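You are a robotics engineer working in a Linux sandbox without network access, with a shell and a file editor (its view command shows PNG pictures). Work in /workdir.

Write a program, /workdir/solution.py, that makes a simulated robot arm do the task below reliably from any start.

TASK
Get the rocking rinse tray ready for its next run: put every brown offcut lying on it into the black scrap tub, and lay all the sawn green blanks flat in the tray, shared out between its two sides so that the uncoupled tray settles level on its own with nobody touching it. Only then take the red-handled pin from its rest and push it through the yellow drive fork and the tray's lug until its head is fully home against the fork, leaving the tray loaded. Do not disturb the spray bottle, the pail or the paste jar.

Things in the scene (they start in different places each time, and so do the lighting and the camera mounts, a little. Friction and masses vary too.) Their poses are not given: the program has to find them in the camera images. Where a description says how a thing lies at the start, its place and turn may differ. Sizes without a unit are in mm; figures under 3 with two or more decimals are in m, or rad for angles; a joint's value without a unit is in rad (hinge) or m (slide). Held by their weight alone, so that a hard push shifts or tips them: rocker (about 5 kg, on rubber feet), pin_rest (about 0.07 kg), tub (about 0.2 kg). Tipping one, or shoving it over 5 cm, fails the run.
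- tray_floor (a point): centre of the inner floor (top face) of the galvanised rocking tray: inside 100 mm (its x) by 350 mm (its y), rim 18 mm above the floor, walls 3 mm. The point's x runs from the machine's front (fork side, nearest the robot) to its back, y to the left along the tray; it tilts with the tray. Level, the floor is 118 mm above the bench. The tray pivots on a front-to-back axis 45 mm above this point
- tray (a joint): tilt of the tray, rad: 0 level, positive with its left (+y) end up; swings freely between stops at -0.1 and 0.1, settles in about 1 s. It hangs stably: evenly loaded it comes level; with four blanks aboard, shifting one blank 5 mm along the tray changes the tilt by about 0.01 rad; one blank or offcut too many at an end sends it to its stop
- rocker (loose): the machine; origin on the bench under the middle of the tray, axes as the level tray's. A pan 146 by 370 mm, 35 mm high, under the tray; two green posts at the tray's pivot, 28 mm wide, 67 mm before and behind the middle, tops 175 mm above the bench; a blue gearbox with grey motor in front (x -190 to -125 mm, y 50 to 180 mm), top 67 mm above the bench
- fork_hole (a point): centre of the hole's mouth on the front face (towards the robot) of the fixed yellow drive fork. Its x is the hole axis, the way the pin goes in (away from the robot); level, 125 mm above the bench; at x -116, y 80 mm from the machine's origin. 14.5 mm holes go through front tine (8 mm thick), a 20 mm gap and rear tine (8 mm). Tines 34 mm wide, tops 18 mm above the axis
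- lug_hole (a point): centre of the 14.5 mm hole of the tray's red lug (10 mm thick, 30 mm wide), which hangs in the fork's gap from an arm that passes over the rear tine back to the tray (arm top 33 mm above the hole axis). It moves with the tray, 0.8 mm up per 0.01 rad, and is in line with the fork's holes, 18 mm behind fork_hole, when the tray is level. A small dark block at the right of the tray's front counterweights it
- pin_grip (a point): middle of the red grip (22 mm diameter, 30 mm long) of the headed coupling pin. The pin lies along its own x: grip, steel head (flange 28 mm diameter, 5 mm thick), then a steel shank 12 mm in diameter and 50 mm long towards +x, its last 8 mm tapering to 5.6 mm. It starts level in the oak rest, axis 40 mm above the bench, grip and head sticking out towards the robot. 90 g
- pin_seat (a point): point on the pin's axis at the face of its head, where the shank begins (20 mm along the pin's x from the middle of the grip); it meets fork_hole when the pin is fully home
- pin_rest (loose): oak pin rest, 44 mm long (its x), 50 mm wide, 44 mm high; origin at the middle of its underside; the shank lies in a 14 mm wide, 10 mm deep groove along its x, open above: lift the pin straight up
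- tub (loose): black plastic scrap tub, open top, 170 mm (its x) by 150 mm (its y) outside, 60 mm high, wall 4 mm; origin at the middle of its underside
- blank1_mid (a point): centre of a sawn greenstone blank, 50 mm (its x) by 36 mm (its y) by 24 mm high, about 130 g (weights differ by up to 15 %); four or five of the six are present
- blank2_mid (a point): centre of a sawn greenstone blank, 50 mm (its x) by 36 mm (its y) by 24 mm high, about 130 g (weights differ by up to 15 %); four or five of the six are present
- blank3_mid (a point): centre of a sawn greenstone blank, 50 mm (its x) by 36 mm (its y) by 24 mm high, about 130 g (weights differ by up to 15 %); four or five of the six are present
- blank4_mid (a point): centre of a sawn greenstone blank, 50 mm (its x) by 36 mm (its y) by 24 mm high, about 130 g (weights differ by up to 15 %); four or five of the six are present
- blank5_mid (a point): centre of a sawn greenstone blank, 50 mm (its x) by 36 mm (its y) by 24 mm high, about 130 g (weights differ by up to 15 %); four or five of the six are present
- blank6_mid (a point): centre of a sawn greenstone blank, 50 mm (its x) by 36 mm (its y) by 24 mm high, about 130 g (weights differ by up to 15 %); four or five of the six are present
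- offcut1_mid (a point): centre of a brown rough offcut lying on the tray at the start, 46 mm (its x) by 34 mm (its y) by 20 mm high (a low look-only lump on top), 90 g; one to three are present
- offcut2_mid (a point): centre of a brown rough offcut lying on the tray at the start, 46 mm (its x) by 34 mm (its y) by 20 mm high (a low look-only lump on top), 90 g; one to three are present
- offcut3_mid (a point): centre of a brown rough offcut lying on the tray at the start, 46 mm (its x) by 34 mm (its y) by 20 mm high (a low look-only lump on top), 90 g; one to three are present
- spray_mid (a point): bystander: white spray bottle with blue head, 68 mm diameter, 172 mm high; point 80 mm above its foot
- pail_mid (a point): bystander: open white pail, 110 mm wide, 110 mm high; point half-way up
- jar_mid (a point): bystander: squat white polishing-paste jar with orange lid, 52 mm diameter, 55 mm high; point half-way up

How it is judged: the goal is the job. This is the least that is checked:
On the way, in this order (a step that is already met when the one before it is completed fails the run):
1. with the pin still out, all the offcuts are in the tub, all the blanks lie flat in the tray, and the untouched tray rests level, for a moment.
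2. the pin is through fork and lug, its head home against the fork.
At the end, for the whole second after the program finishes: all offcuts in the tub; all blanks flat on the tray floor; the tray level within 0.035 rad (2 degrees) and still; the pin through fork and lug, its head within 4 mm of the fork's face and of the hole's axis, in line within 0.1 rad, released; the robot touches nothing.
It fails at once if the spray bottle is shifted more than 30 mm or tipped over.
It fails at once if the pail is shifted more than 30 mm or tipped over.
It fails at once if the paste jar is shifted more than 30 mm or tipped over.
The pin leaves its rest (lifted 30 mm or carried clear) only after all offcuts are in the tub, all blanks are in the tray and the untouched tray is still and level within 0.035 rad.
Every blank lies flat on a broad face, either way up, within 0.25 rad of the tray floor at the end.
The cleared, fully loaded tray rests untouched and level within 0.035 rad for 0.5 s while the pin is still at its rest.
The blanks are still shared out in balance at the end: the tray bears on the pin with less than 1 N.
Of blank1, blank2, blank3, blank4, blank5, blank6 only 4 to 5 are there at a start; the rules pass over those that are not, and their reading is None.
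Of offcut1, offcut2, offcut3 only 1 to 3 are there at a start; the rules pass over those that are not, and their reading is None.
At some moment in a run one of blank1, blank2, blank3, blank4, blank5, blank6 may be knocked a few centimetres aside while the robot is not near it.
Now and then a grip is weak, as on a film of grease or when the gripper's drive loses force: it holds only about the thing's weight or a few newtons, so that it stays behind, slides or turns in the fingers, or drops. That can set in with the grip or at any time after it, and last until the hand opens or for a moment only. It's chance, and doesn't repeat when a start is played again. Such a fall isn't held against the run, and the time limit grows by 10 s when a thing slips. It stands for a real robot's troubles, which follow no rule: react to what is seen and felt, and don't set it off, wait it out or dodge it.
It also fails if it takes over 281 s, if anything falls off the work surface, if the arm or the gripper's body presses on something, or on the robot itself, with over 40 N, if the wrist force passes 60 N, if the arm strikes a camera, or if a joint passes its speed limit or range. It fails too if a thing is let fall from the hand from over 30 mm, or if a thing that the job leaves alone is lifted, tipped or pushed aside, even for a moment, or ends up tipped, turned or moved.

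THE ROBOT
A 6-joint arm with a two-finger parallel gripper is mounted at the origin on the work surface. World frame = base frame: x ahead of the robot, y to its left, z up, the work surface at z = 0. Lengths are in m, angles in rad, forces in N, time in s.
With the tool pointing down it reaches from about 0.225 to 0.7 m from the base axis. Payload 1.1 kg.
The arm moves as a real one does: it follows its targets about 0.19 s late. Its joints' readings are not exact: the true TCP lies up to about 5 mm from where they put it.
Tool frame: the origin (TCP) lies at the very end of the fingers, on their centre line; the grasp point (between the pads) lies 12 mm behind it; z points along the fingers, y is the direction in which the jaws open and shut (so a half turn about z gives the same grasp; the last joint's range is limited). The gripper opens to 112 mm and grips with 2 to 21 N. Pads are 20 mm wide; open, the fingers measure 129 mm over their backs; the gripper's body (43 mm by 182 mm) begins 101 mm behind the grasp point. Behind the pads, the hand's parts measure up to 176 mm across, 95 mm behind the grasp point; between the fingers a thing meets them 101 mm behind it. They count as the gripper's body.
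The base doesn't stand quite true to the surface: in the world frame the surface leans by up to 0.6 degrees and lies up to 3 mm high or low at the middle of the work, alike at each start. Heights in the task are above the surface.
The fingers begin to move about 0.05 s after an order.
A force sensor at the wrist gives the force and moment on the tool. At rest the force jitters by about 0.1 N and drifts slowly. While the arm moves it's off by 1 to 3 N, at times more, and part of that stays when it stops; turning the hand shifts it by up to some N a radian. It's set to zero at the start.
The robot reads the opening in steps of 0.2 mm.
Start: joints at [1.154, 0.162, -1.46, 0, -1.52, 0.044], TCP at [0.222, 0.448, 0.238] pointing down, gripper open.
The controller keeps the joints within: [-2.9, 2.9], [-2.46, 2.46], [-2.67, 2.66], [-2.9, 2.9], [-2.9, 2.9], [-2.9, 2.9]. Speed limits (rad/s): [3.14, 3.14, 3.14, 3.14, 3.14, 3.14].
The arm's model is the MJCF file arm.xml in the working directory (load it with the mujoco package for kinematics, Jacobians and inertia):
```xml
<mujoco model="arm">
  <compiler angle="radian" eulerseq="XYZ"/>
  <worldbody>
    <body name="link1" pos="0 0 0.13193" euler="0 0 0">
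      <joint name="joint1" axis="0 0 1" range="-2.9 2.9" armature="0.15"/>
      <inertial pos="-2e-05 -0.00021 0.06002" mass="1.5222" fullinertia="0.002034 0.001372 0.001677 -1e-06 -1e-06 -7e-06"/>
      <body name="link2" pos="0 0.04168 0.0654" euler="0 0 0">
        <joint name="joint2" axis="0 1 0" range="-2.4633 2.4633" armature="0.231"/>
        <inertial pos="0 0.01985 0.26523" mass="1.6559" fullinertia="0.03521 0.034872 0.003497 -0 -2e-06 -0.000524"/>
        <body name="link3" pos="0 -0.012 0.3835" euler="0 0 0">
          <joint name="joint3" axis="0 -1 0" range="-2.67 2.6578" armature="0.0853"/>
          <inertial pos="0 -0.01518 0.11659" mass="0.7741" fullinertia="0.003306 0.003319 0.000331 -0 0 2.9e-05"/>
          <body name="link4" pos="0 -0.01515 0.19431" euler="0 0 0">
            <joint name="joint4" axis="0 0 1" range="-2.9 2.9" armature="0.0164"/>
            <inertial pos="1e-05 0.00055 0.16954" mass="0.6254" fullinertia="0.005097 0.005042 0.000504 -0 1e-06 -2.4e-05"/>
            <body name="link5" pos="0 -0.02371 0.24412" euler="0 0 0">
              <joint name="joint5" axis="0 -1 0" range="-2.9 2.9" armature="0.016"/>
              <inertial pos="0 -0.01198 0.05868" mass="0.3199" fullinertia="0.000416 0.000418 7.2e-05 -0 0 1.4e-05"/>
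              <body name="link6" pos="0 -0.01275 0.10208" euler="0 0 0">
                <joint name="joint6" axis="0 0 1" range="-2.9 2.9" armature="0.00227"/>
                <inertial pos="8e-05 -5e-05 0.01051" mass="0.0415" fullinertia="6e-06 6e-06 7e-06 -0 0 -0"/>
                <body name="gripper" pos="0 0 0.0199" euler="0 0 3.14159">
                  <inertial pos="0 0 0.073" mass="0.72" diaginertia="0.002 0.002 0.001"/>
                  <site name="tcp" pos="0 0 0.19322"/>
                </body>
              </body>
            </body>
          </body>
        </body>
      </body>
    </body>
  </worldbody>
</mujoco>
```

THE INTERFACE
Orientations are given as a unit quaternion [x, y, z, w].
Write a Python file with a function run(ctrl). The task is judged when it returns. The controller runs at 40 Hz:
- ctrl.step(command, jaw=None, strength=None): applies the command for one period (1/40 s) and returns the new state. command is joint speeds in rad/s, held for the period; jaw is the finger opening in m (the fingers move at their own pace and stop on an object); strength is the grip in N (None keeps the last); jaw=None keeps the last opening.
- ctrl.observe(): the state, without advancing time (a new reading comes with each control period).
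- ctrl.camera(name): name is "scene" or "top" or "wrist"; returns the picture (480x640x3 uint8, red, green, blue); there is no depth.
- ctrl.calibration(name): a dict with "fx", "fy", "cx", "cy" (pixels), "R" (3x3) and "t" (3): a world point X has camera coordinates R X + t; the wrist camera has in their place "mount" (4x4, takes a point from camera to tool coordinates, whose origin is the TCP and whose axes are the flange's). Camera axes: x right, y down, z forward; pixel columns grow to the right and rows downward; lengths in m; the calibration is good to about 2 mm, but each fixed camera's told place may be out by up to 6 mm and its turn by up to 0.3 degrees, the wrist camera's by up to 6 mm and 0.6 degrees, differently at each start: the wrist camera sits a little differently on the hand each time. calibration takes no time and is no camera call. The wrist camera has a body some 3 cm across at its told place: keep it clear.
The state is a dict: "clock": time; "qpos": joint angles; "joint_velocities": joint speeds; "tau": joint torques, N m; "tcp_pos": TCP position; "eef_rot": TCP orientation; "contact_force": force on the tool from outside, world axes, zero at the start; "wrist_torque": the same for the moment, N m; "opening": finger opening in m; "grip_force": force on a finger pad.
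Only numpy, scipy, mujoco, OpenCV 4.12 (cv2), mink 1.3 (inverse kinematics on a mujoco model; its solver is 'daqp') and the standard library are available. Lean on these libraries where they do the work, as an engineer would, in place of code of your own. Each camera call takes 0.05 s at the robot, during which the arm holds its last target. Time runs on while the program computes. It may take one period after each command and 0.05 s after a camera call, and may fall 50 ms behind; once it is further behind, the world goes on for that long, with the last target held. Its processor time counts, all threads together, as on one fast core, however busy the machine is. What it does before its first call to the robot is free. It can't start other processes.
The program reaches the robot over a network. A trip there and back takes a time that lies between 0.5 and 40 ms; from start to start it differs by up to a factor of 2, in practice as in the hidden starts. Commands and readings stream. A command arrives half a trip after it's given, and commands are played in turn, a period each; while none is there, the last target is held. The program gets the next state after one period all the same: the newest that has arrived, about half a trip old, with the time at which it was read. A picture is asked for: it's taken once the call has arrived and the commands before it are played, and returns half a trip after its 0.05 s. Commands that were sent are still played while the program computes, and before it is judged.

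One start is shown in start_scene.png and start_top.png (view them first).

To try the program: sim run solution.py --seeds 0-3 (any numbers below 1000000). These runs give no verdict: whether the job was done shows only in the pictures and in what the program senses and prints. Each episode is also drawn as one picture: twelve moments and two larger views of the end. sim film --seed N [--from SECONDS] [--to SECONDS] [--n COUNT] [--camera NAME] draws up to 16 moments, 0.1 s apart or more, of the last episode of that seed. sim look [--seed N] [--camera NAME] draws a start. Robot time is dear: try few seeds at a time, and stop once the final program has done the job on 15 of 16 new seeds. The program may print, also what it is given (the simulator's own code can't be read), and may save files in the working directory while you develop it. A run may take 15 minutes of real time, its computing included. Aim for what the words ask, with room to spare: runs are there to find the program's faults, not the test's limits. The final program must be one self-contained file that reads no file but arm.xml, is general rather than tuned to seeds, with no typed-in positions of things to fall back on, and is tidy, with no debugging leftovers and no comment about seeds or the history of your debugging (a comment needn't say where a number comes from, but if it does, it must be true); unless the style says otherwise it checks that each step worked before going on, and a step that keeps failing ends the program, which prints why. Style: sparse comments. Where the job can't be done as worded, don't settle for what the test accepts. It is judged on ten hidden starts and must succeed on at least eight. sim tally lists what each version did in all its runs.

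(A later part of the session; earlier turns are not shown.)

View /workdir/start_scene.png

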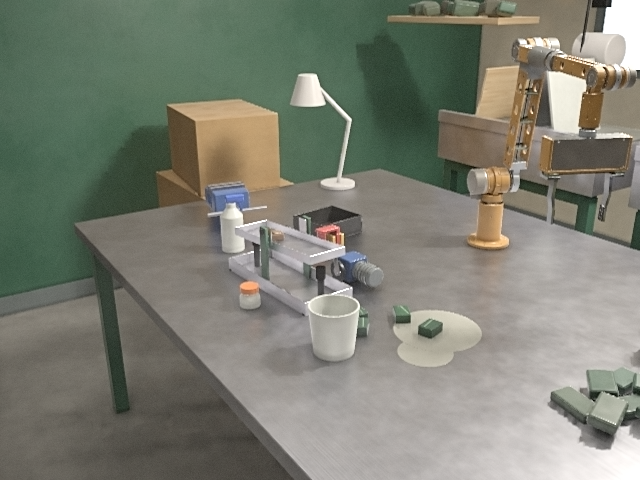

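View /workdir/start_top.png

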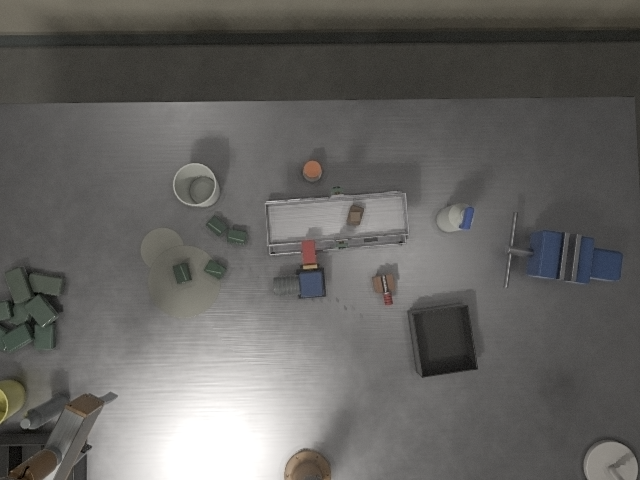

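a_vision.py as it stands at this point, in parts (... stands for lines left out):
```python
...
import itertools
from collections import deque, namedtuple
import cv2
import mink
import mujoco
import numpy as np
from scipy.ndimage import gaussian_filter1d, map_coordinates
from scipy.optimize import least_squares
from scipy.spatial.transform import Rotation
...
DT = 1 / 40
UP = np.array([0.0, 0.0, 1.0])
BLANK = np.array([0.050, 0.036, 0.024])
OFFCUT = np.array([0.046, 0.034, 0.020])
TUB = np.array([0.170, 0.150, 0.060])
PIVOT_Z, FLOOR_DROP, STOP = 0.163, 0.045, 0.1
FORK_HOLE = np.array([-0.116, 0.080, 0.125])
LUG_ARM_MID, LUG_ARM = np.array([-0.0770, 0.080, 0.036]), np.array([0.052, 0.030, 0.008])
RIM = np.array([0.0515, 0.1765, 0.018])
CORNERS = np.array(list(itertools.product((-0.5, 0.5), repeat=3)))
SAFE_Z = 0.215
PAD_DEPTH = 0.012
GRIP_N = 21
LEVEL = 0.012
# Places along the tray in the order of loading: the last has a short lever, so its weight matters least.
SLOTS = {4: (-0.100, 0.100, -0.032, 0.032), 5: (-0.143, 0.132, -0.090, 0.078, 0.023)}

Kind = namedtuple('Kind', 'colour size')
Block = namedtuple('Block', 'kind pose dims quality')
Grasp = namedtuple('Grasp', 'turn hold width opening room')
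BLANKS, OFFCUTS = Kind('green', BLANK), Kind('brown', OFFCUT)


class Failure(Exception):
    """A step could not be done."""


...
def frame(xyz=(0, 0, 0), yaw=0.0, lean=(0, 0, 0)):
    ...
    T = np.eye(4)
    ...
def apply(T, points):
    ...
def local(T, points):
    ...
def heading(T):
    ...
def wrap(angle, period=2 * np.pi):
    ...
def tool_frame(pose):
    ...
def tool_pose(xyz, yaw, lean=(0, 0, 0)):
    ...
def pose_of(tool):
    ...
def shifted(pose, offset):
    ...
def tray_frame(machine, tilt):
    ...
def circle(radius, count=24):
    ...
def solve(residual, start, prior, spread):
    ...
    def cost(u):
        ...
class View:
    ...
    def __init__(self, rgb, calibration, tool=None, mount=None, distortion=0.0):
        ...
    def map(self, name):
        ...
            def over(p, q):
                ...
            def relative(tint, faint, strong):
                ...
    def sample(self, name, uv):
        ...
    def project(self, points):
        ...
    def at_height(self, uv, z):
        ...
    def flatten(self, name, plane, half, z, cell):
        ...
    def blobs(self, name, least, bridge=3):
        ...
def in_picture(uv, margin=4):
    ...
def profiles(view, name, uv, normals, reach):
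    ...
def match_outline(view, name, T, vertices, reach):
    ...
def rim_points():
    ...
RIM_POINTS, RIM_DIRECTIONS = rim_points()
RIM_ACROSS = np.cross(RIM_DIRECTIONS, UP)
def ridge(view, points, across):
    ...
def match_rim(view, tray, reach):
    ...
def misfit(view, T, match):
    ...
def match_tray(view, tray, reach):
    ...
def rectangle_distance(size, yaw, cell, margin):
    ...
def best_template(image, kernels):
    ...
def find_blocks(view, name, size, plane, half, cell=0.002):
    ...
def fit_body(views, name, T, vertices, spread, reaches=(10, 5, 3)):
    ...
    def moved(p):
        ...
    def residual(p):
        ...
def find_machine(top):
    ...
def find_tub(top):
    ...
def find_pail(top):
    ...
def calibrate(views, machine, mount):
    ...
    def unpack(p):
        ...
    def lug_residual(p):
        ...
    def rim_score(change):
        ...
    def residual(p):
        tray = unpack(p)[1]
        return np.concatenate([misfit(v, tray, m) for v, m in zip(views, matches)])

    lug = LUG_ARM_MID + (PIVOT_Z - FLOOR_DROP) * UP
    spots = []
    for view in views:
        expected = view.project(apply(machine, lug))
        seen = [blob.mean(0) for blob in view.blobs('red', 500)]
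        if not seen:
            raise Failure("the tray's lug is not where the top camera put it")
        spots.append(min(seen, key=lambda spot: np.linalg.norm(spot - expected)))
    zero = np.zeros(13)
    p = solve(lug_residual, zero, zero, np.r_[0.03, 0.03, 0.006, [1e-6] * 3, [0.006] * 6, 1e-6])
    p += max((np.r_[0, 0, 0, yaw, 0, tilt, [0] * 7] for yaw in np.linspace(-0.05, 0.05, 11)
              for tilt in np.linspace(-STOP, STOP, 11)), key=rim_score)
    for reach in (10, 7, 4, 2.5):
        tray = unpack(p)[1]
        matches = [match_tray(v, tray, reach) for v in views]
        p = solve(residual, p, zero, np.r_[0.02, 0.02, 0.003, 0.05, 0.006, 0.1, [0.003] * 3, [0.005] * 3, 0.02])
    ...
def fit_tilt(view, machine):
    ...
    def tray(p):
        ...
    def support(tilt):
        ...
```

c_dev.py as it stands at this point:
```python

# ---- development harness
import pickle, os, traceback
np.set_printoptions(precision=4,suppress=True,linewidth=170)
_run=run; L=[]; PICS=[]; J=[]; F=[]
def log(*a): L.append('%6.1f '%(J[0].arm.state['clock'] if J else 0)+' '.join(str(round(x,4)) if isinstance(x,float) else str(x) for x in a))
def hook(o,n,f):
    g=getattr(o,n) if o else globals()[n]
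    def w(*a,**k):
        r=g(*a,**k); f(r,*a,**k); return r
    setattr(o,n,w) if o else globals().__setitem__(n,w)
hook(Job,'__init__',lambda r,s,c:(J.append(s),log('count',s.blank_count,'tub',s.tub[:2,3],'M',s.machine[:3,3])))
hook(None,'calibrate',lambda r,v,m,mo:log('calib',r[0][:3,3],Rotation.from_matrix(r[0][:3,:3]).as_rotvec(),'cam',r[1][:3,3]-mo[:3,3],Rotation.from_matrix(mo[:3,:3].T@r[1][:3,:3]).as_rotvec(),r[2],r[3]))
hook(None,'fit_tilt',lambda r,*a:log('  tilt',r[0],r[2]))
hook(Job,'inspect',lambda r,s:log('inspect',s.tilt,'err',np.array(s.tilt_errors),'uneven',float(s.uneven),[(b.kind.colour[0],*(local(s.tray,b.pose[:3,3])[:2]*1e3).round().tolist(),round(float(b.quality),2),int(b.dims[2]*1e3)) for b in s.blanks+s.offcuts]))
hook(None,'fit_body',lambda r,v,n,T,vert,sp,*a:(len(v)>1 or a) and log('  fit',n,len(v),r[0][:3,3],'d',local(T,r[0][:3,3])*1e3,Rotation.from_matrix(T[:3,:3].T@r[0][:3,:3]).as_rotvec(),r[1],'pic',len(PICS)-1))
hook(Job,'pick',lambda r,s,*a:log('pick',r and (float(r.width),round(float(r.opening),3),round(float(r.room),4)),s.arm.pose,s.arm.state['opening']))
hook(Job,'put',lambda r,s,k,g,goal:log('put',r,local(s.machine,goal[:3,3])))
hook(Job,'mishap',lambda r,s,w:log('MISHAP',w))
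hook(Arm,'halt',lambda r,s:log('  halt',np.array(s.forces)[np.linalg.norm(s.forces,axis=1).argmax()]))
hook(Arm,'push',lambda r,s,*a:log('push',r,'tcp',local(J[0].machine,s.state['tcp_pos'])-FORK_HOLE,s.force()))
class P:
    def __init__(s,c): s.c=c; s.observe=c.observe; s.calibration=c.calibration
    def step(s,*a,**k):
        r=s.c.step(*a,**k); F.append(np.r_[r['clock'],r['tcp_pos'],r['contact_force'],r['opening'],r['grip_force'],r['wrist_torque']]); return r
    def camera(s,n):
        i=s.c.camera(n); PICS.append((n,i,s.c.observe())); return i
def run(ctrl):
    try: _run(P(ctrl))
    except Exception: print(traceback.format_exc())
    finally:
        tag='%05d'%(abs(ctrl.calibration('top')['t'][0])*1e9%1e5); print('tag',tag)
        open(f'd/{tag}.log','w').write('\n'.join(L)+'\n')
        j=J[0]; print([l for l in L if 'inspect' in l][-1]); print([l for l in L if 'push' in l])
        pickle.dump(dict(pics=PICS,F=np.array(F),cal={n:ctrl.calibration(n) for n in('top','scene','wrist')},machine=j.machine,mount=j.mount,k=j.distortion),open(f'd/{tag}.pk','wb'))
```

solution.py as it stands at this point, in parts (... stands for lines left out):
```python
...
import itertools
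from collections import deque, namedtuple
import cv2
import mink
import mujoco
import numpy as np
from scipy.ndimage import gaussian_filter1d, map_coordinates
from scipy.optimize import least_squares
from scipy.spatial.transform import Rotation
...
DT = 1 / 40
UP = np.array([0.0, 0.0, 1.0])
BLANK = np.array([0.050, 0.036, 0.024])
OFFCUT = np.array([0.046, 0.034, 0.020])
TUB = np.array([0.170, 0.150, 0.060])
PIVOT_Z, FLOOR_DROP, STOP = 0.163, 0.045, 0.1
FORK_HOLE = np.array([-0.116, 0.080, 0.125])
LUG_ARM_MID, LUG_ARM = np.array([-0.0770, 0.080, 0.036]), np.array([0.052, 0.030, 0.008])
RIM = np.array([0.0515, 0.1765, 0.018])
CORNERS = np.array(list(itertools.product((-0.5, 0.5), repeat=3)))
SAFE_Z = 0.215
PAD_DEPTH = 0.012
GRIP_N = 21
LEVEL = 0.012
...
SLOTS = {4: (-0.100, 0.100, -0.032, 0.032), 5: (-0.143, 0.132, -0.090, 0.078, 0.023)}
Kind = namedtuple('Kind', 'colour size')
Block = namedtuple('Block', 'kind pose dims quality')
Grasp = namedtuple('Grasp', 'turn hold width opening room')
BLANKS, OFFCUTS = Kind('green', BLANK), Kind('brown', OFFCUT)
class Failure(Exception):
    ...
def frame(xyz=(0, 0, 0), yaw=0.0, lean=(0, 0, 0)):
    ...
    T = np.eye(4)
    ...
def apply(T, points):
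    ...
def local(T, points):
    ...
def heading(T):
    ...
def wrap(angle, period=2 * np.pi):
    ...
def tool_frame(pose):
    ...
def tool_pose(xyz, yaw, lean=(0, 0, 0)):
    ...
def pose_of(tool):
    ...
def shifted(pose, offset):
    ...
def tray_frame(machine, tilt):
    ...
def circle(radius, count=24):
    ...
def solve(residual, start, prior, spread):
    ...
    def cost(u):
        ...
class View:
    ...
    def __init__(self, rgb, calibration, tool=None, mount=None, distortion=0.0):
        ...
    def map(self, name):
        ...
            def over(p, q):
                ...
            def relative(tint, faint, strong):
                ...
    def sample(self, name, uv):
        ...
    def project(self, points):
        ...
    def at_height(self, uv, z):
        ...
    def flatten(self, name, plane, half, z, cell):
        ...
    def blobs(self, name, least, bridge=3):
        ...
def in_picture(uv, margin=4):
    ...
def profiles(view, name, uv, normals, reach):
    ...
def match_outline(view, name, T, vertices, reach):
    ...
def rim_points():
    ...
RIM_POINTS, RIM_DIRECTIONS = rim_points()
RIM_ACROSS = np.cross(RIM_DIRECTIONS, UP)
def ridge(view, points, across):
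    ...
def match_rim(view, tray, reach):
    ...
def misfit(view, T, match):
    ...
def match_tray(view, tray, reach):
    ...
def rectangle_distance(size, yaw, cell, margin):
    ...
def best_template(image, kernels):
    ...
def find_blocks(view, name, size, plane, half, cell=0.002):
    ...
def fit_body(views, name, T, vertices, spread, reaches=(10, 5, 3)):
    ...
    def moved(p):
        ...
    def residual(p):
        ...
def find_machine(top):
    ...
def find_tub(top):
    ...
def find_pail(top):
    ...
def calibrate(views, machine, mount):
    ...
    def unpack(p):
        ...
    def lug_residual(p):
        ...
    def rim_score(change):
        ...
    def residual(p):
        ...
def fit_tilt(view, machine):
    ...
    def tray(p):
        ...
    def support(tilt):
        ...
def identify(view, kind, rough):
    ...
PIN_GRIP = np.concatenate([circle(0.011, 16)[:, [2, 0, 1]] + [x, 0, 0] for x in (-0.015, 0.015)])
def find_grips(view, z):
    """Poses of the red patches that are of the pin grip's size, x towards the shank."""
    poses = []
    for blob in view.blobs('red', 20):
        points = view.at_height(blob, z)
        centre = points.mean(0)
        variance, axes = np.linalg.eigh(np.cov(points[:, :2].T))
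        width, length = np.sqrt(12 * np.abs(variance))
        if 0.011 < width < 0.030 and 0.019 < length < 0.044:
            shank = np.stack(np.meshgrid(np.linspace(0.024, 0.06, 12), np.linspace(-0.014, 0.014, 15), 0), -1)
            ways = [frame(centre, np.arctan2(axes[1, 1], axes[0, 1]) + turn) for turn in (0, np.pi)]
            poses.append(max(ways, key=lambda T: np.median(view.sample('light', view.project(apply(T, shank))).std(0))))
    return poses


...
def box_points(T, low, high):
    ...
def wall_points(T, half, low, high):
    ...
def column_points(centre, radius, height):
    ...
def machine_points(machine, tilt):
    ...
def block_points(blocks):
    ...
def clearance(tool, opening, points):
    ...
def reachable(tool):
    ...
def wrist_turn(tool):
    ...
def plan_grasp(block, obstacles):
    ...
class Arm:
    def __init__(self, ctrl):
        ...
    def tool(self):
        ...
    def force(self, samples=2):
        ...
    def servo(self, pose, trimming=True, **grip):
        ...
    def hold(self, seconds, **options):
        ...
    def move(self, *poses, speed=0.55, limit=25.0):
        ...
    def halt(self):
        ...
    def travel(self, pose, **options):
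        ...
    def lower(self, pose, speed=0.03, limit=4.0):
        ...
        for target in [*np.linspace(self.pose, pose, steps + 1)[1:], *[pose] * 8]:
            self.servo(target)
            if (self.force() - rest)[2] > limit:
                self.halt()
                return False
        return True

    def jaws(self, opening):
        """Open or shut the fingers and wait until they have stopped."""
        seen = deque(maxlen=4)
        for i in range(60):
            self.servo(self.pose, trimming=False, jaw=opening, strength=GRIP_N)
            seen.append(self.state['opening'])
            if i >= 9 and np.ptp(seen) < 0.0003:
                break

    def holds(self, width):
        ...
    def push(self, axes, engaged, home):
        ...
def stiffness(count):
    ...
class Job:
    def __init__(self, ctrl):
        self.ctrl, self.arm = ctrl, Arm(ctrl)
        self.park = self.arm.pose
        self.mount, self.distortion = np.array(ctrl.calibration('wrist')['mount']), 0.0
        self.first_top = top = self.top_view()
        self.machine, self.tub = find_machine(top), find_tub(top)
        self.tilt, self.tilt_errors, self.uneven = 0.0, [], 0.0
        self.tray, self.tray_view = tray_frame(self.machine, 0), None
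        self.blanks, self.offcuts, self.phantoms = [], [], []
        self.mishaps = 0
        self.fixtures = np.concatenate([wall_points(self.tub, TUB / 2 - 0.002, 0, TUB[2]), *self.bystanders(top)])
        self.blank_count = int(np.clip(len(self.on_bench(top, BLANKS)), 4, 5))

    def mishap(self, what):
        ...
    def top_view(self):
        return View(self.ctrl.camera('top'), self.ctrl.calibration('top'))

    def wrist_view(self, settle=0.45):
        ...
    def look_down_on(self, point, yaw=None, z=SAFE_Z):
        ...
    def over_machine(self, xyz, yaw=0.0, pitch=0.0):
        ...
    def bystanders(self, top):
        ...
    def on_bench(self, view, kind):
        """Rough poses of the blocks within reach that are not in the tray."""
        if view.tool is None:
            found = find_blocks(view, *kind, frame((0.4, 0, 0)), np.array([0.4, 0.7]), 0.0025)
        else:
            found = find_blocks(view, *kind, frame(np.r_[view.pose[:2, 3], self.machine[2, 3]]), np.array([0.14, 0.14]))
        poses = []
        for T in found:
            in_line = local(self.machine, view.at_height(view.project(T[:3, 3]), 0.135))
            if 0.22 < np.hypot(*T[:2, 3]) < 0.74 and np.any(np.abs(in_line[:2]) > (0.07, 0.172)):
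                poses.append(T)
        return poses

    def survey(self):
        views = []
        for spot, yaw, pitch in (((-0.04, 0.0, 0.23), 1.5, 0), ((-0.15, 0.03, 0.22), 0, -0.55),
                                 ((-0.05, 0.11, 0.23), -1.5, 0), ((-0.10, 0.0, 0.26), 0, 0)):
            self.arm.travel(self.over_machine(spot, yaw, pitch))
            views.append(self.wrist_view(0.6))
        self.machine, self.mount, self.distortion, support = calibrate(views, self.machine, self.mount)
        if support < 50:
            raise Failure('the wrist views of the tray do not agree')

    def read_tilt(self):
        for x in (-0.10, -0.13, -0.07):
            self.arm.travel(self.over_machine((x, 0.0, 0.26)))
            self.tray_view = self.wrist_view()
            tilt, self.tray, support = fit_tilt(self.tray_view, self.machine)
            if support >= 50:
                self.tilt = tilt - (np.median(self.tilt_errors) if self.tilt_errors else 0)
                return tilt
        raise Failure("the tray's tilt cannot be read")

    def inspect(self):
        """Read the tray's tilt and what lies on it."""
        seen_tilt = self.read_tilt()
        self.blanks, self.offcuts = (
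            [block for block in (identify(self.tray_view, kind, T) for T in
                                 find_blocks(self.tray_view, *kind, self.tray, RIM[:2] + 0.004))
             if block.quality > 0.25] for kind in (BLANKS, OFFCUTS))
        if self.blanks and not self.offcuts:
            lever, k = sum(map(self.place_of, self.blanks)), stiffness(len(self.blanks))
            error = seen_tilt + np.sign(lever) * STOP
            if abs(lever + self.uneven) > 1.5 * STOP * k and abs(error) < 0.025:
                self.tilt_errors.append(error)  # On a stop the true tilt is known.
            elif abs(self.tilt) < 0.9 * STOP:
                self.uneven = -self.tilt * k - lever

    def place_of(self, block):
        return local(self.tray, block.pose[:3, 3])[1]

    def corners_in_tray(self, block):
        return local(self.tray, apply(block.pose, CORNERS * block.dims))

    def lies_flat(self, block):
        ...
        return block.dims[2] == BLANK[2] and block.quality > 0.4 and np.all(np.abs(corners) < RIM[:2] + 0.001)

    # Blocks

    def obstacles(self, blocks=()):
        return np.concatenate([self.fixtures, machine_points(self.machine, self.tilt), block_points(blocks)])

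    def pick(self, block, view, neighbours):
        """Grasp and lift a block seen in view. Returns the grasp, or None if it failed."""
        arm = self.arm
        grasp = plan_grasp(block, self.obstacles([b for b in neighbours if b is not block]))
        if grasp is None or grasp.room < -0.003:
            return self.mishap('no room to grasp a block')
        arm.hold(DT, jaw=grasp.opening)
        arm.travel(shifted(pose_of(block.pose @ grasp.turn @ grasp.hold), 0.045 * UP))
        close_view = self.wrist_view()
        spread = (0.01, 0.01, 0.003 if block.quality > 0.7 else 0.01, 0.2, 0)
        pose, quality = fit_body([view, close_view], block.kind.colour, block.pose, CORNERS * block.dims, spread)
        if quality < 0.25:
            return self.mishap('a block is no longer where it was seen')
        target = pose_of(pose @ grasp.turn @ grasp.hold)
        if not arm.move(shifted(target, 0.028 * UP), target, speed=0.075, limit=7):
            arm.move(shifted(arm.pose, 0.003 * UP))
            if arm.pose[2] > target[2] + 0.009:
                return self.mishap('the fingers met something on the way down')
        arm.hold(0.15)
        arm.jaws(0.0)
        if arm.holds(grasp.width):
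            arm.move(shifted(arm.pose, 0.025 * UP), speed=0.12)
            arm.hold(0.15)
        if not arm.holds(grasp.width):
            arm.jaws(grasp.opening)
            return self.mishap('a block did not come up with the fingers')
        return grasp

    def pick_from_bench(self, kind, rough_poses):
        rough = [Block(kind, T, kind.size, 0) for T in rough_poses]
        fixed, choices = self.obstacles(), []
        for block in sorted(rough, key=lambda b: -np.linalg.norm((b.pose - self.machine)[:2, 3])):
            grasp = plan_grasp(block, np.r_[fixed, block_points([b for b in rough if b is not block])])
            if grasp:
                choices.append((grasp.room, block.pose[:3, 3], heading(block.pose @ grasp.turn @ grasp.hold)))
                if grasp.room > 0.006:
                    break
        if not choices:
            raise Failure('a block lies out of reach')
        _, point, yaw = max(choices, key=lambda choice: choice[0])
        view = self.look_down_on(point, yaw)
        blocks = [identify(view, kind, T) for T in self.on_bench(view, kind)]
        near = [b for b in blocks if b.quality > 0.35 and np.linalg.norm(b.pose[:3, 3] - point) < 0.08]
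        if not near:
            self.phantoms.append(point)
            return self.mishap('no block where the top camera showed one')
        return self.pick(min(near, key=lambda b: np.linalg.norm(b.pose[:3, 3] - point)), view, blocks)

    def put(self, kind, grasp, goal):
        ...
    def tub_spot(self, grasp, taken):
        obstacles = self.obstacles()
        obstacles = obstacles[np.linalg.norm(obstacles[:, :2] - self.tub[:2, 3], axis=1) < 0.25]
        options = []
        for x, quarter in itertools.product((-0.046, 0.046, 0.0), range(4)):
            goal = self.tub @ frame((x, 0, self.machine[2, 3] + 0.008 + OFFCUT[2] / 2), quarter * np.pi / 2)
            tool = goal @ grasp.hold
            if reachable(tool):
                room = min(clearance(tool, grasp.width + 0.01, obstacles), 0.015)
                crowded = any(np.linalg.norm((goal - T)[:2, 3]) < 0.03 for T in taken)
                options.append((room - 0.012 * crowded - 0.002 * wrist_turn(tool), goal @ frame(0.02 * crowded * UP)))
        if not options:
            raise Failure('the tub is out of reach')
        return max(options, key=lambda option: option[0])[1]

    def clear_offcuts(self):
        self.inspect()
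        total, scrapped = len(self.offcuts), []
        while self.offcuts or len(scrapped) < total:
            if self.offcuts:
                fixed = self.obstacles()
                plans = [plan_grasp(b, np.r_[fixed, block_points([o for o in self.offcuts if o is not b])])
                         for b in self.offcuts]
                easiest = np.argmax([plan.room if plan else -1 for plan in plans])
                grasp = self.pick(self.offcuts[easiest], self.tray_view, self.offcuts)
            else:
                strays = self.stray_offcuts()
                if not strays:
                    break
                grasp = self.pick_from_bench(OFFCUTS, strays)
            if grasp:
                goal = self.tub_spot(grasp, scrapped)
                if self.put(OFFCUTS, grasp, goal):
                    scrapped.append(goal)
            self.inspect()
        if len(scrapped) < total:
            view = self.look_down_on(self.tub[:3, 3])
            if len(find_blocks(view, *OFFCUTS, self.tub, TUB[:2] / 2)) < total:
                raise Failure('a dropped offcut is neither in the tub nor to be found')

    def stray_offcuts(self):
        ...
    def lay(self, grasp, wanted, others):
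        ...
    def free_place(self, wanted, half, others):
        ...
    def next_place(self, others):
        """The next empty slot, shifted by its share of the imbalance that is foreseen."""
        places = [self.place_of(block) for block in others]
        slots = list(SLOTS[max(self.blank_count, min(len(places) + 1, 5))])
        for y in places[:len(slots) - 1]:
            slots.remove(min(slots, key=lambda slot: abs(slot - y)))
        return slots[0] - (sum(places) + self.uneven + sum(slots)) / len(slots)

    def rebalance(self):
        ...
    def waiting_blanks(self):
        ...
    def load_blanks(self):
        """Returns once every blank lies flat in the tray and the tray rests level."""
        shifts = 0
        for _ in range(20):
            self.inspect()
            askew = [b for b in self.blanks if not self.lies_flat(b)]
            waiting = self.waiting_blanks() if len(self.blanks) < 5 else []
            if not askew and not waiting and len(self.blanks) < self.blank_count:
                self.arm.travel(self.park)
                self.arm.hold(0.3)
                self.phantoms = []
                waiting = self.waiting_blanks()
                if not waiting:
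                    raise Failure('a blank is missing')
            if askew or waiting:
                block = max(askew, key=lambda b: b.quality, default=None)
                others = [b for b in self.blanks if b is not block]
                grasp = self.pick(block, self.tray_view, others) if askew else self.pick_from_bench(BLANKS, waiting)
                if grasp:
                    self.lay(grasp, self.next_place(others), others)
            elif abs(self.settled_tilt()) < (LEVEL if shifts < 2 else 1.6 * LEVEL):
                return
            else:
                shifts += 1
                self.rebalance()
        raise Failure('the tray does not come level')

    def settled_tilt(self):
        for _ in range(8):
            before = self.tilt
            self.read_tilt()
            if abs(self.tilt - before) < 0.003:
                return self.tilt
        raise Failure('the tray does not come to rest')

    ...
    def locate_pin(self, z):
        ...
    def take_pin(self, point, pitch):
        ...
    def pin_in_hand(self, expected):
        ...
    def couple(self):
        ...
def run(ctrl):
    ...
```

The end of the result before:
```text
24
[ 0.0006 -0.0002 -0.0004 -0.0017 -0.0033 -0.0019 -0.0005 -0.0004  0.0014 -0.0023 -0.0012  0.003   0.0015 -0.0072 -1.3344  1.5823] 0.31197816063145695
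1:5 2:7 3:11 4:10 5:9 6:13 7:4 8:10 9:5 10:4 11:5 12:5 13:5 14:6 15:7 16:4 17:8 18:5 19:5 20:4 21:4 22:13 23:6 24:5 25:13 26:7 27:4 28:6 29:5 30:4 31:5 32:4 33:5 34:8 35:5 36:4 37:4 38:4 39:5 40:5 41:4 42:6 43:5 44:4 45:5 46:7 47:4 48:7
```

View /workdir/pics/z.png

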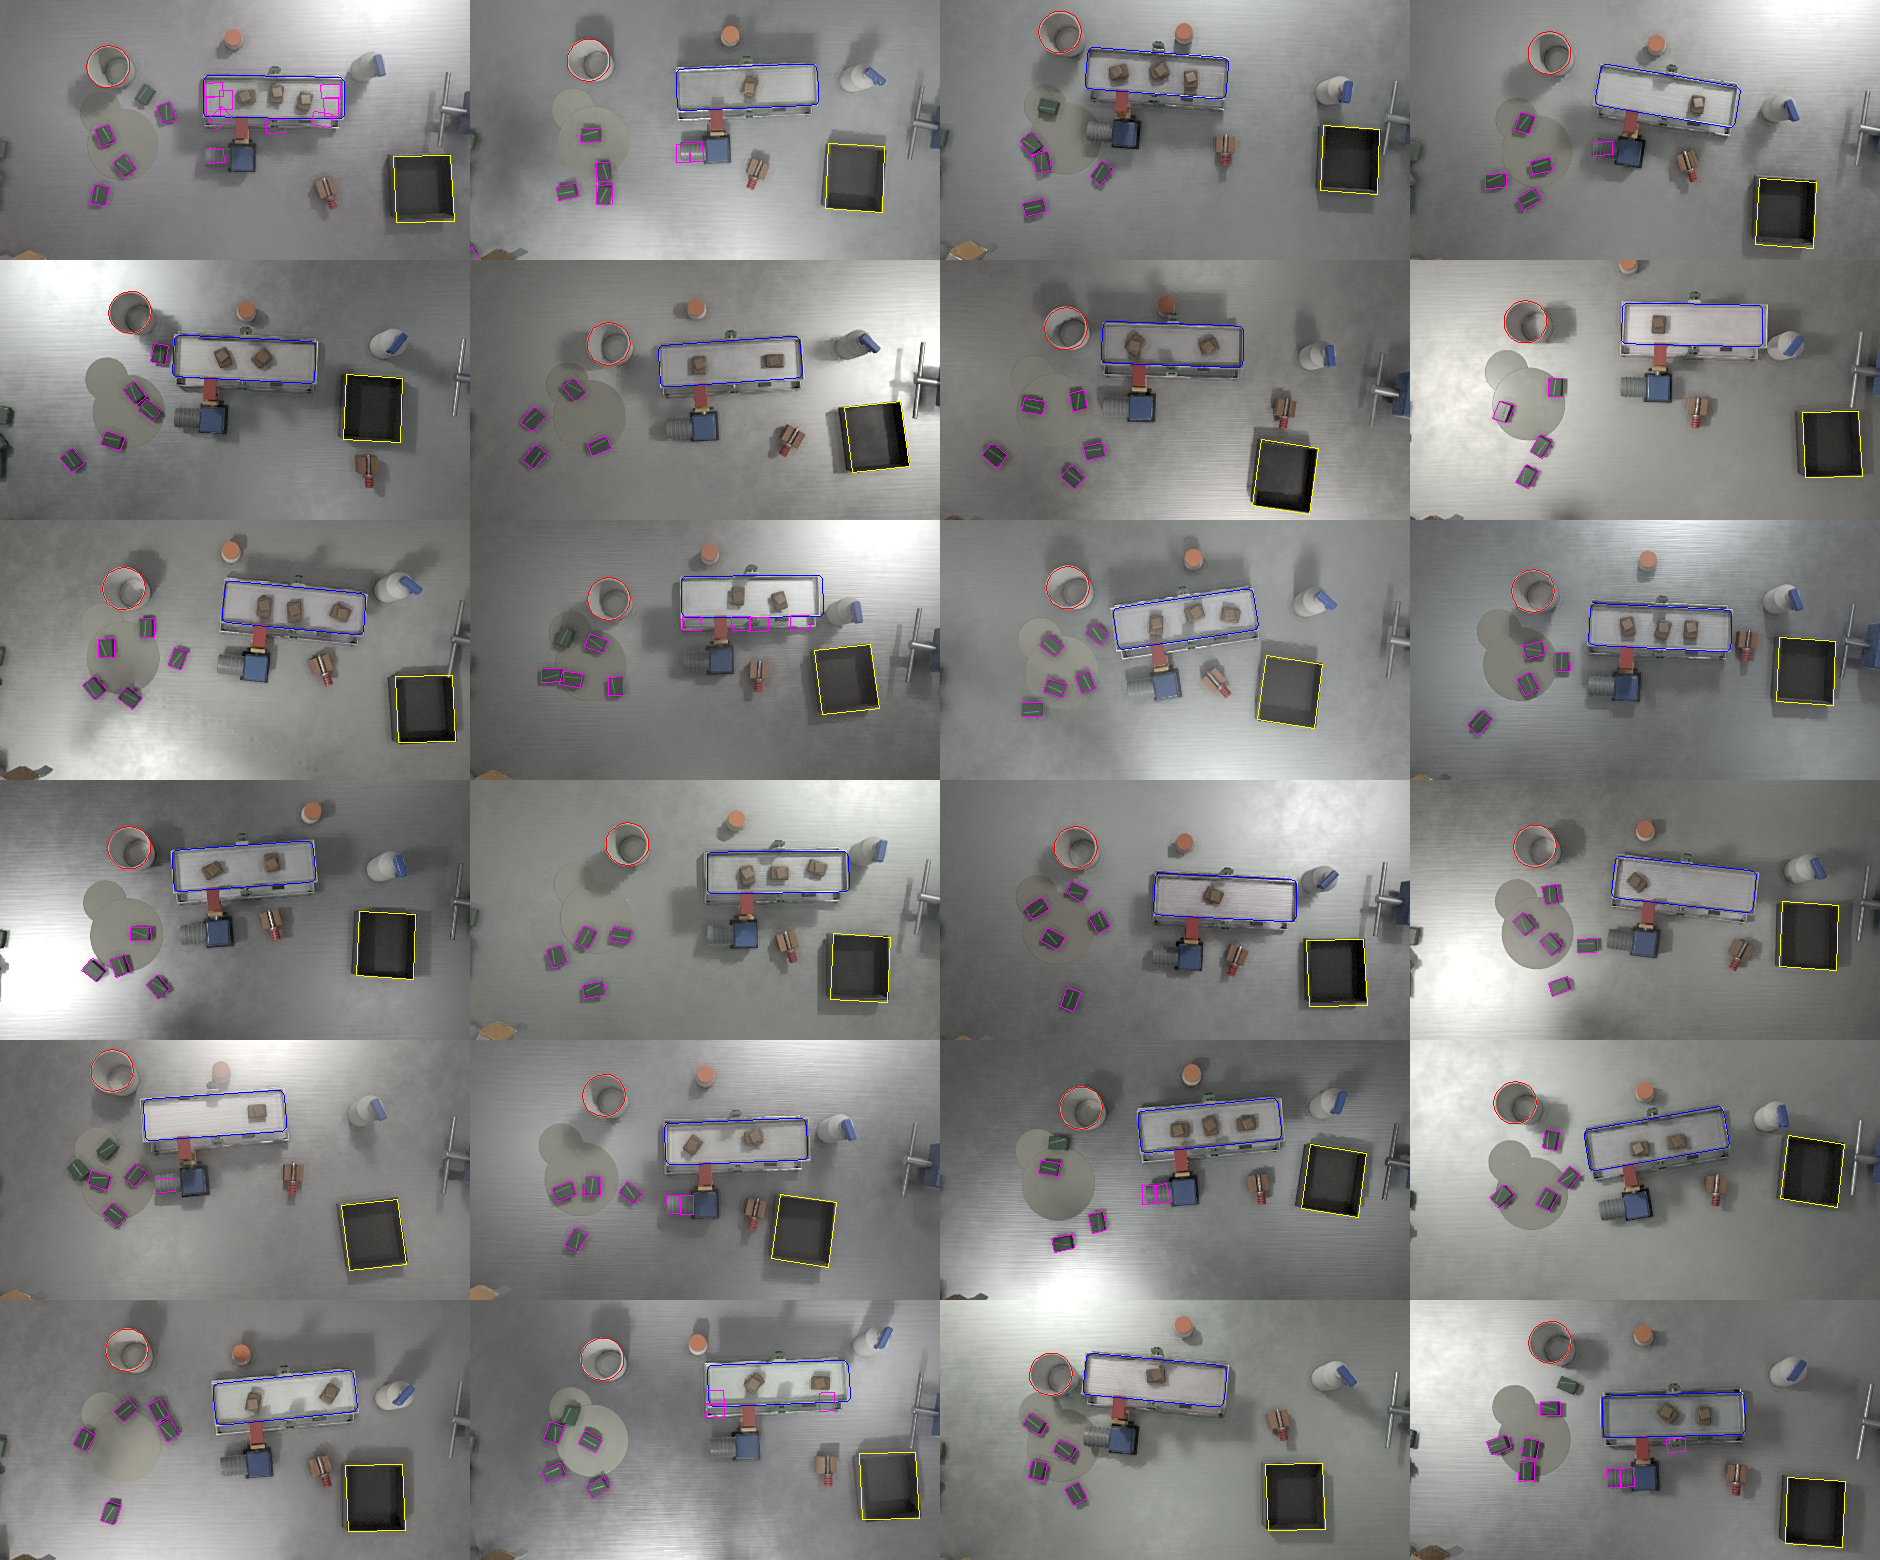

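```bash
cd /workdir; python3 - <<'E'
s=open('a_vision.py').read()
s=s.replace("[0.005] * 3, 0.02])","[0.005] * 3, 0.01])")
s=s.replace("BLANKS, OFFCUTS =","HeldPin = namedtuple('HeldPin', 'hold seen')\nBLANKS, OFFCUTS =")
s=s.replace("LUG_ARM_MID, LUG_ARM =","TINE_TOP = 0.018\nPIN_SEAT, PIN_TIP, PIN_WIDTH, SHANK_RADIUS = 0.020, 0.070, 0.022, 0.006\nFALLEN_PIN_PITCH = 0.1\nLUG_ARM_MID, LUG_ARM =",1)
open('a_vision.py','w').write(s)
s=open('b_rest.py').read()
def rep(a,b):
    global s
    assert a in s,a
    s=s.replace(a,b)
a=s.index("        poses = []\n        for T in found:");b=s.index("    def survey")
s=s[:a]+'''        return [T for T in found if 0.22 < np.hypot(*T[:2, 3]) < 0.75 and not self.hidden(view, T[:3, 3])]

    def hidden(self, view, point):
        """Whether the line of sight to point meets the tray, the pan, the drive or the arm."""
        pixel = view.project(point)
        for z, middle, half in ((0.135, (0, 0), (0.058, 0.174)), (0.02, (0, 0), (0.078, 0.185)),
                                (0.04, (-0.157, 0.115), (0.033, 0.065))):
            if np.all(np.abs(local(self.machine, view.at_height(pixel, z))[:2] - middle) < half):
                return True
        links = self.arm.ik.data.xpos[1:]
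        bones = view.project(np.linspace(links[:-1], links[1:], 12))
        return view.tool is None and np.linalg.norm(bones - pixel, axis=-1).min() < 35

'''+s[b:]
rep('''        self.machine, self.mount, self.distortion, support = calibrate(views, self.machine, self.mount)
        if support < 50:
            raise Failure('the wrist views of the tray do not agree')
''','''        rough = self.machine
        self.machine, self.mount, self.distortion, support = calibrate(views, rough, self.mount)
        if support < 50:
            raise Failure('the wrist views of the tray do not agree')
        top = self.first_top
        top.pose[:2, 3] += (apply(self.machine, FORK_HOLE) - apply(rough, FORK_HOLE))[:2]
        self.tub = find_tub(top)
        self.tub[2, 3] = self.bench_height(self.tub[:2, 3])
        self.fixtures = np.concatenate([wall_points(self.tub, TUB / 2 - 0.002, 0, TUB[2]), *self.bystanders(top)])

    def bench_height(self, xy):
        return -local(self.machine, (xy[0], xy[1], 0))[2]
''')
rep("        self.machine, self.tub = find_machine(top), find_tub(top)\n","        self.machine = find_machine(top)\n        self.tub = self.fixtures = self.pin_rest = None\n")
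rep("        self.fixtures = np.concatenate([wall_points(self.tub, TUB / 2 - 0.002, 0, TUB[2]), *self.bystanders(top)])\n        self.blank_count","        self.blank_count")
rep("self.tilt, self.tilt_errors, self.uneven = 0.0, [], 0.0","self.tilt, self.known_tilts, self.uneven = 0.0, 0, 0.0")
rep("            found = find_blocks(view, *kind, frame(np.r_[view.pose[:2, 3], self.machine[2, 3]]), np.array([0.14, 0.14]))",
"            below = np.r_[view.pose[:2, 3], self.bench_height(view.pose[:2, 3])]\n            found = find_blocks(view, *kind, frame(below), np.array([0.14, 0.14]))")
rep('''            tilt, self.tray, support = fit_tilt(self.tray_view, self.machine)
            if support >= 50:
                self.tilt = tilt - (np.median(self.tilt_errors) if self.tilt_errors else 0)
                return tilt
''','''            self.tilt, self.tray, support = fit_tilt(self.tray_view, self.machine)
            if support >= 50:
                return
''')
rep("seen_tilt = self.read_tilt()","self.read_tilt()")
a=s.index("            error = seen_tilt");b=s.index("    def place_of")
s=s[:a]+'''            if abs(lever + self.uneven) > 1.6 * STOP * k:
                self.learn_lean(-np.sign(lever + self.uneven) * STOP)
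            if abs(self.tilt) < 0.9 * STOP:
                self.uneven = -self.tilt * k - lever

    def learn_lean(self, true_tilt):
        """Correct the machine's lean when the tilt is known: the tray is empty or on a stop."""
        error = self.tilt - true_tilt
        if abs(error) < 0.025:
            self.known_tilts += 1
            roll = error / self.known_tilts
            self.machine = self.machine @ frame(PIVOT_Z * UP, lean=(roll, 0, 0)) @ frame(-PIVOT_Z * UP)
            self.tilt -= roll

'''+s[b:]
rep("        spread = (0.01, 0.01, 0.003 if block.quality > 0.7 else 0.01, 0.2, 0)\n","        spread = (0.01, 0.01, height_doubt, 0.2, 0)\n")
rep("def pick(self, block, view, neighbours):","def pick(self, block, view, neighbours, height_doubt=0.0003):")
rep("point)), view, blocks)","point)), view, blocks, 0.002)")
rep("                grasp = self.pick(block, self.tray_view, others) if askew else self.pick_from_bench(BLANKS, waiting)\n",
"""                if askew:
                    grasp = self.pick(block, self.tray_view, others, 0.01)
                else:
                    grasp = self.pick_from_bench(BLANKS, waiting)
""")
rep("(-0.046, 0.046, 0.0)","(-0.05, 0.05, 0.0)")
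rep("(x, 0, self.machine[2, 3] + 0.008 + OFFCUT[2] / 2)","(x, 0, 0.008 + OFFCUT[2] / 2)")
rep("""        if len(scrapped) < total:
""","""        self.learn_lean(0.0)
        if len(scrapped) < total:
""")
rep("""    def jaws(self""",'''    def feel_down(self, depth):
        """Sink slowly until a light touch. Returns the TCP's place at the touch, or None."""
        start, rest, path = self.pose, self.force(8), deque(maxlen=3)
        for drop in np.arange(0, depth, 0.008 * DT):
            self.servo(shifted(start, -drop * UP))
            path.append(np.array(self.state['tcp_pos']))
            if (self.force(3) - rest)[2] > 1.0:
                self.halt()
                return path[0]
        return None

    def jaws(self''')
a=s.index("    # The pin\n")
s=s[:a]+'''    # The pin

    def pin_home(self, back=0.0, up=0.0):
        return self.machine @ frame(FORK_HOLE + (-PIN_SEAT - back, 0, up))

    def locate_pin(self, z):
        """Rough place of the pin's grip, looked for at height z over the bench."""
        for clear_view in (False, True):
            if clear_view:
                self.arm.travel(self.park)
            self.arm.hold(0.3)
            top = self.top_view()
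            lug = top.project(apply(self.tray, LUG_ARM_MID))
            for T in find_grips(top, z):
                pixel = top.project(T[:3, 3])
                if 0.22 < np.hypot(*T[:2, 3]) < 0.75 and np.linalg.norm(pixel - lug) > 12:
                    on_drive = np.all(np.abs(local(self.machine, top.at_height(pixel, 0.08))[:2] - (-0.157, 0.08)) < 0.03)
                    return top.at_height(pixel, self.bench_height(T[:2, 3]) + z + 0.067 * on_drive)
        raise Failure('the pin is not to be seen')

    def plan_pin_grasp(self, pin, depth):
        """Roll about the pin's axis and tool pose in the rolled frame that leave the hand room."""
        obstacles, options = self.obstacles(), []
        for roll, lean, yaw in itertools.product((0, 0.25, -0.25, 0.5, -0.5), (0, -0.2, -0.4), (0, np.pi)):
            turn, hold = frame(lean=(roll, 0, 0)), tool_frame([0, 0, 0, yaw, 0, lean, 0]) @ frame(depth * UP)
            tool = pin @ turn @ hold
            if reachable(tool):
                above_bench = tool[2, 3] - 0.03 * abs(roll) - self.bench_height(pin[:2, 3])
                room = min(clearance(tool, 0.042, obstacles), above_bench + 0.005, 0.01)
                options.append((room - 0.004 * abs(roll) - 0.012 * abs(lean) - 0.004 * yaw, turn, hold))
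        if not options:
            raise Failure('the pin lies where the hand cannot take it')
        return max(options, key=lambda option: option[0])[1:]

    def load_unchanged(self):
        found = find_blocks(self.top_view(), *BLANKS, self.tray, RIM[:2] + 0.01)
        seen = np.array([T[:2, 3] for T in found]).reshape(-1, 2)
        return all(np.linalg.norm(seen - b.pose[:2, 3], axis=1).min(initial=1) < 0.014 for b in self.blanks)

    def take_pin(self, from_rest, check_load):
        """Grip the pin and lift it a little. Returns None, leaving it where it lay, if that failed."""
        arm = self.arm
        point = self.locate_pin(0.04 if from_rest else 0.013)
        arm.hold(DT, jaw=0.042)
        view = self.look_down_on(point)
        near = [T for T in find_grips(view, point[2]) if np.linalg.norm(T[:3, 3] - point) < 0.05]
        if not near:
            return self.mishap('the pin is not where it was seen')
        spread = (0.01, 0.01, 0.001, 0.2, 0)
        pin = near[0] @ frame(lean=(0, 0 if from_rest else FALLEN_PIN_PITCH, 0))
        pin, _ = fit_body([view], 'red', pin, PIN_GRIP, spread, (6, 3, 3))
        turn, hold = self.plan_pin_grasp(pin, PAD_DEPTH if from_rest else 0.008)
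        arm.travel(shifted(pose_of(pin @ turn @ hold), 0.045 * UP))
        pin, quality = fit_body([view, self.wrist_view()], 'red', pin, PIN_GRIP, spread, (8, 4, 3))
        target = pose_of(pin @ turn @ hold)
        if quality < 0.3 or not arm.move(shifted(target, 0.03 * UP), target, speed=0.075, limit=7):
            return self.mishap('the fingers could not be put round the pin')
        arm.hold(0.7)
        if check_load and not self.load_unchanged():
            return self.mishap('a blank may have moved in the tray')
        if from_rest:
            self.pin_rest = pin @ turn
        arm.jaws(0.0)
        held = HeldPin(hold, self.pin_in_hand(np.linalg.inv(hold))[0])
        if arm.holds(PIN_WIDTH):
            arm.move(shifted(target, 0.018 * UP), speed=0.06)
            arm.hold(0.3)
            if self.pin_is_firm(held):
                return held
            arm.lower(target)
        arm.jaws(0.042)
        return self.mishap('the pin did not come up with the fingers')

    def pin_in_hand(self, expected):
        view = self.wrist_view(0.1)
        pin, quality = fit_body([view], 'red', view.tool @ expected, PIN_GRIP, (0.005, 0.001, 0, 0, 0.5), (12, 6, 3))
        return np.linalg.inv(view.tool) @ pin, quality

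    def pin_is_firm(self, held):
        if not self.arm.holds(PIN_WIDTH):
            return False
        now, quality = self.pin_in_hand(held.seen)
        return quality > 0.2 and np.linalg.norm((now - held.seen)[:3, 0]) < 0.22 \\
            and np.linalg.norm((now - held.seen)[:3, 3]) < 0.006

    def gauge_pin(self, hold):
        """Touch the shank on the front tine's top. Returns the hold corrected for the tip's true height."""
        back = PIN_TIP - PIN_SEAT - 0.009
        touching = pose_of(self.pin_home(back, TINE_TOP + SHANK_RADIUS) @ hold)
        if not self.arm.move(shifted(touching, 0.018 * UP), speed=0.06, limit=4):
            return None
        self.arm.hold(0.7)
        touch = self.arm.feel_down(0.03)
        if touch is None:
            return None
        droop = touch[2] - touching[2]
        offset = np.clip(droop, -0.003, 0.003)
        return frame(offset * UP, lean=(0, (offset - droop) / (back + PIN_SEAT), 0)) @ hold

    def insert(self, held):
        """Carry the pin to the fork and push it in. Returns whether it went through the lug."""
        arm, back = self.arm, PIN_TIP - PIN_SEAT + 0.007
        for _ in range(2):
            ready = pose_of(self.pin_home(back, 0.05) @ held.hold)
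            arm.travel(ready, speed=0.4)
            arm.hold(0.3)
            if not self.pin_is_firm(held):
                return self.mishap('the pin slipped in the fingers')
            hold = self.gauge_pin(held.hold)
            if hold is None:
                arm.move(ready, speed=0.1)
                self.mishap("the pin's tip was not felt on the fork")
                continue
            start = pose_of(self.pin_home(back) @ hold)
            arm.move(shifted(arm.pose, 0.005 * UP), shifted(start, 0.029 * UP), start, speed=0.08, limit=6)
            arm.hold(0.9)
            if arm.push(self.machine[:3, :3], 0.011, back) > back - 0.012:
                arm.halt()
                arm.jaws(0.042)
                return True
            arm.move(start, speed=0.04, limit=35)
            self.mishap('the pin did not enter')
        return False

    def give_back(self, held):
        """Put the pin back in its rest or, if it is held badly, on the bench. Returns whether it is in the rest."""
        arm = self.arm
        to_rest = held.hold[0, 0] > 0 and self.pin_is_firm(held)
        if to_rest:
            target = pose_of(self.pin_rest @ held.hold)
            arm.travel(shifted(target, 0.03 * UP))
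        elif arm.holds(PIN_WIDTH):
            things = np.r_[self.obstacles()[::5], self.pin_rest[:3, 3] + circle(0.06)][:, :2]
            spots = [r * np.array([np.cos(a), np.sin(a)]) for r in (0.36, 0.42) for a in np.linspace(-0.9, 0.9, 13)]
            spot = max(spots, key=lambda xy: np.linalg.norm(things - xy, axis=1).min())
            base = frame(np.r_[spot, self.bench_height(spot) + 0.012], np.arctan2(spot[1], spot[0]) + 1.2)
            target = pose_of(base @ tool_frame([0, 0, 0, 0, 0, -0.6 if held.hold[0, 0] > 0 else 0, 0]))
            arm.travel(shifted(target, 0.075 * UP))
        if arm.holds(PIN_WIDTH):
            arm.hold(0.5)
            arm.lower(target, limit=7)
        arm.jaws(0.042)
        return to_rest

    def pin_gap(self):
        """How far the released pin's head stands off the fork, or None if it is not in the fork."""
        home = self.pin_home()
        view = self.look_down_on(home[:3, 3], heading(home))
        fits = [fit_body([view], 'red', self.pin_home(back), PIN_GRIP, (0.01, 0.002, 0.0005, 0.05, 0))
                for back in (0, 0.008, 0.016, 0.024)]
        pin, quality = max(fits, key=lambda fit: fit[1])
        return -local(home, pin[:3, 3])[0] if quality > 0.3 else None

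    def seat_pin(self):
        """Check that the pin is home and push it again if not. Returns False if it is not in the fork."""
        arm = self.arm
        while (gap := self.pin_gap()) is not None:
            if gap < 0.0025:
                return True
            self.mishap('the pin is not fully home')
            target = pose_of(self.pin_home(gap) @ tool_frame([0, 0, -PAD_DEPTH, 0, 0, 0, 0]))
            arm.travel(shifted(target, 0.035 * UP))
            if arm.move(target, speed=0.075, limit=7):
                arm.hold(0.6)
                arm.jaws(0.0)
                arm.push(self.machine[:3, :3], 0.0, gap)
                arm.halt()
                arm.jaws(0.042)
        return self.mishap('the pin is not in the fork')

    def couple(self):
        in_rest = True
        for attempt in range(6):
            if in_rest:
                self.load_blanks()
            held = self.take_pin(in_rest, check_load=attempt == 0)
            if held is None:
                continue
            if held.hold[0, 0] < 0 or not self.insert(held):
                in_rest = self.give_back(held)
            elif self.seat_pin():
                return
            else:
                in_rest = False
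        raise Failure('the pin could not be put through the fork')

    def final_check(self):
        self.inspect()
        if len(self.blanks) < self.blank_count or not all(map(self.lies_flat, self.blanks)) or abs(self.tilt) > 0.03:
            raise Failure('the coupled tray does not look level and properly loaded')


def run(ctrl):
    try:
        job = Job(ctrl)
        job.survey()
        job.clear_offcuts()
        job.load_blanks()
        job.couple()
        job.final_check()
        print(f'Done: {len(job.blanks)} blanks aboard, tilt {job.tilt:+.3f} rad, pin home.')
    except Failure as failure:
        print(f'Stopped: {failure}.')
'''
rep("            if in_rest:\n                self.load_blanks()","            if in_rest and attempt:\n                self.load_blanks()")
rep("        return View(self.ctrl.camera('top'), self.ctrl.calibration('top'))","        view = View(self.ctrl.camera('top'), self.ctrl.calibration('top'))\n        view.pose[:2, 3] += self.top_shift\n        return view")
rep("        top.pose[:2, 3] += (apply(self.machine, FORK_HOLE) - apply(rough, FORK_HOLE))[:2]\n","        self.top_shift = (apply(self.machine, FORK_HOLE) - apply(rough, FORK_HOLE))[:2]\n        top.pose[:2, 3] += self.top_shift\n")
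rep("        self.first_top = top =","        self.top_shift = np.zeros(2)\n        self.first_top = top =")
open('b_rest.py','w').write(s)
s=open('c_dev.py').read()
rep("'tub',s.tub[:2,3],","")
rep("'err',np.array(s.tilt_errors)","'roll',float(s.machine[2,1])")
rep("class P:","""hook(Job,'gauge_pin',lambda r,s,h:log('push gauge',None if r is None else ((r@np.linalg.inv(h))[2,[3,0]])))
hook(Job,'pin_gap',lambda r,s:log('push gap',r))
hook(Job,'survey',lambda r,s:log('topshift',s.top_shift,'tub',s.tub[:3,3]))
class P:""")
open('c_dev.py','w').write(s)
E
sh mk; rm d/*.log; sim run dev.py --seeds 25,36,14
```

```text
seed 25: ran (130.96 s, 4.42 s of it while the program computed)
  peaks (forces smoothed over 0.04 s; joint_speed as a share of its limit): {'wrist_N': 8.98, 'joint_speed': 0.68}
  printed:
    Done: 5 blanks aboard, tilt -0.003 rad, pin home.
    tag 55180
     129.4 inspect -0.0035 roll 0.0006 uneven -0.012 [('g', -1.0, -143.0, 0.84, 24), ('g', -1.0, -86.0, 0.62, 24), ('g', 1.0, 28.0, 0.88, 24), ('g', 0.0, 130.0, 0.62, 24), ('g', 0.0, 85.0, 0.62, 24)]
    [' 118.6 push gauge [-0.0006  0.    ]', ' 126.3 push 0.0583 tcp [-0.0187 -0.0012 -0.0115] [-9.1364  0.4418  0.6256]', ' 128.2 push gap 0.0004']
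seed 36: ran (128.49 s, 3.21 s of it while the program computed)
  peaks (forces smoothed over 0.04 s; joint_speed as a share of its limit): {'wrist_N': 9.08, 'joint_speed': 0.68}
  printed:
    Done: 4 blanks aboard, tilt -0.001 rad, pin home.
    tag 42895
     127.0 inspect -0.0006 roll -0.001 uneven 0.0019 [('g', -6.0, -154.0, 0.61, 24), ('g', -2.0, -19.0, 0.88, 24), ('g', -1.0, 44.0, 0.64, 24), ('g', -2.0, 127.0, 0.52, 24)]
    [' 117.1 push gauge [-0.003  -0.0369]', ' 124.0 push 0.0557 tcp [-0.0194 -0.0008 -0.0159] [-9.4619 -0.2455  0.3874]', ' 125.9 push gap 0.0013']
seed 14: ran (136.03 s, 3.31 s of it while the program computed)
  peaks (forces smoothed over 0.04 s; joint_speed as a share of its limit): {'wrist_N': 9.15, 'joint_speed': 0.78}
  printed:
    44 s: no block where the top camera showed one
    Done: 5 blanks aboard, tilt +0.001 rad, pin home.
    tag 51616
     134.5 inspect 0.0009 roll -0.0044 uneven -0.0158 [('g', -2.0, -144.0, 0.73, 24), ('g', -1.0, -86.0, 0.82, 24), ('g', -0.0, 131.0, 0.86, 24), ('g', -0.0, 81.0, 0.61, 24), ('g', -0.0, 34.0, 0.77, 24)]
    [' 124.3 push gauge [-0.0019  0.    ]', ' 131.5 push 0.0556 tcp [-0.0214 -0.0005 -0.0136] [-9.0437 -1.5716  0.2264]', ' 133.3 push gap 0.0005']
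seed 14 drawn, picture: /workdir/pics/film_6_14.png
seed 25 drawn, picture: /workdir/pics/film_6_25.png
seed 36 drawn, picture: /workdir/pics/film_6_36.png
3 run
```

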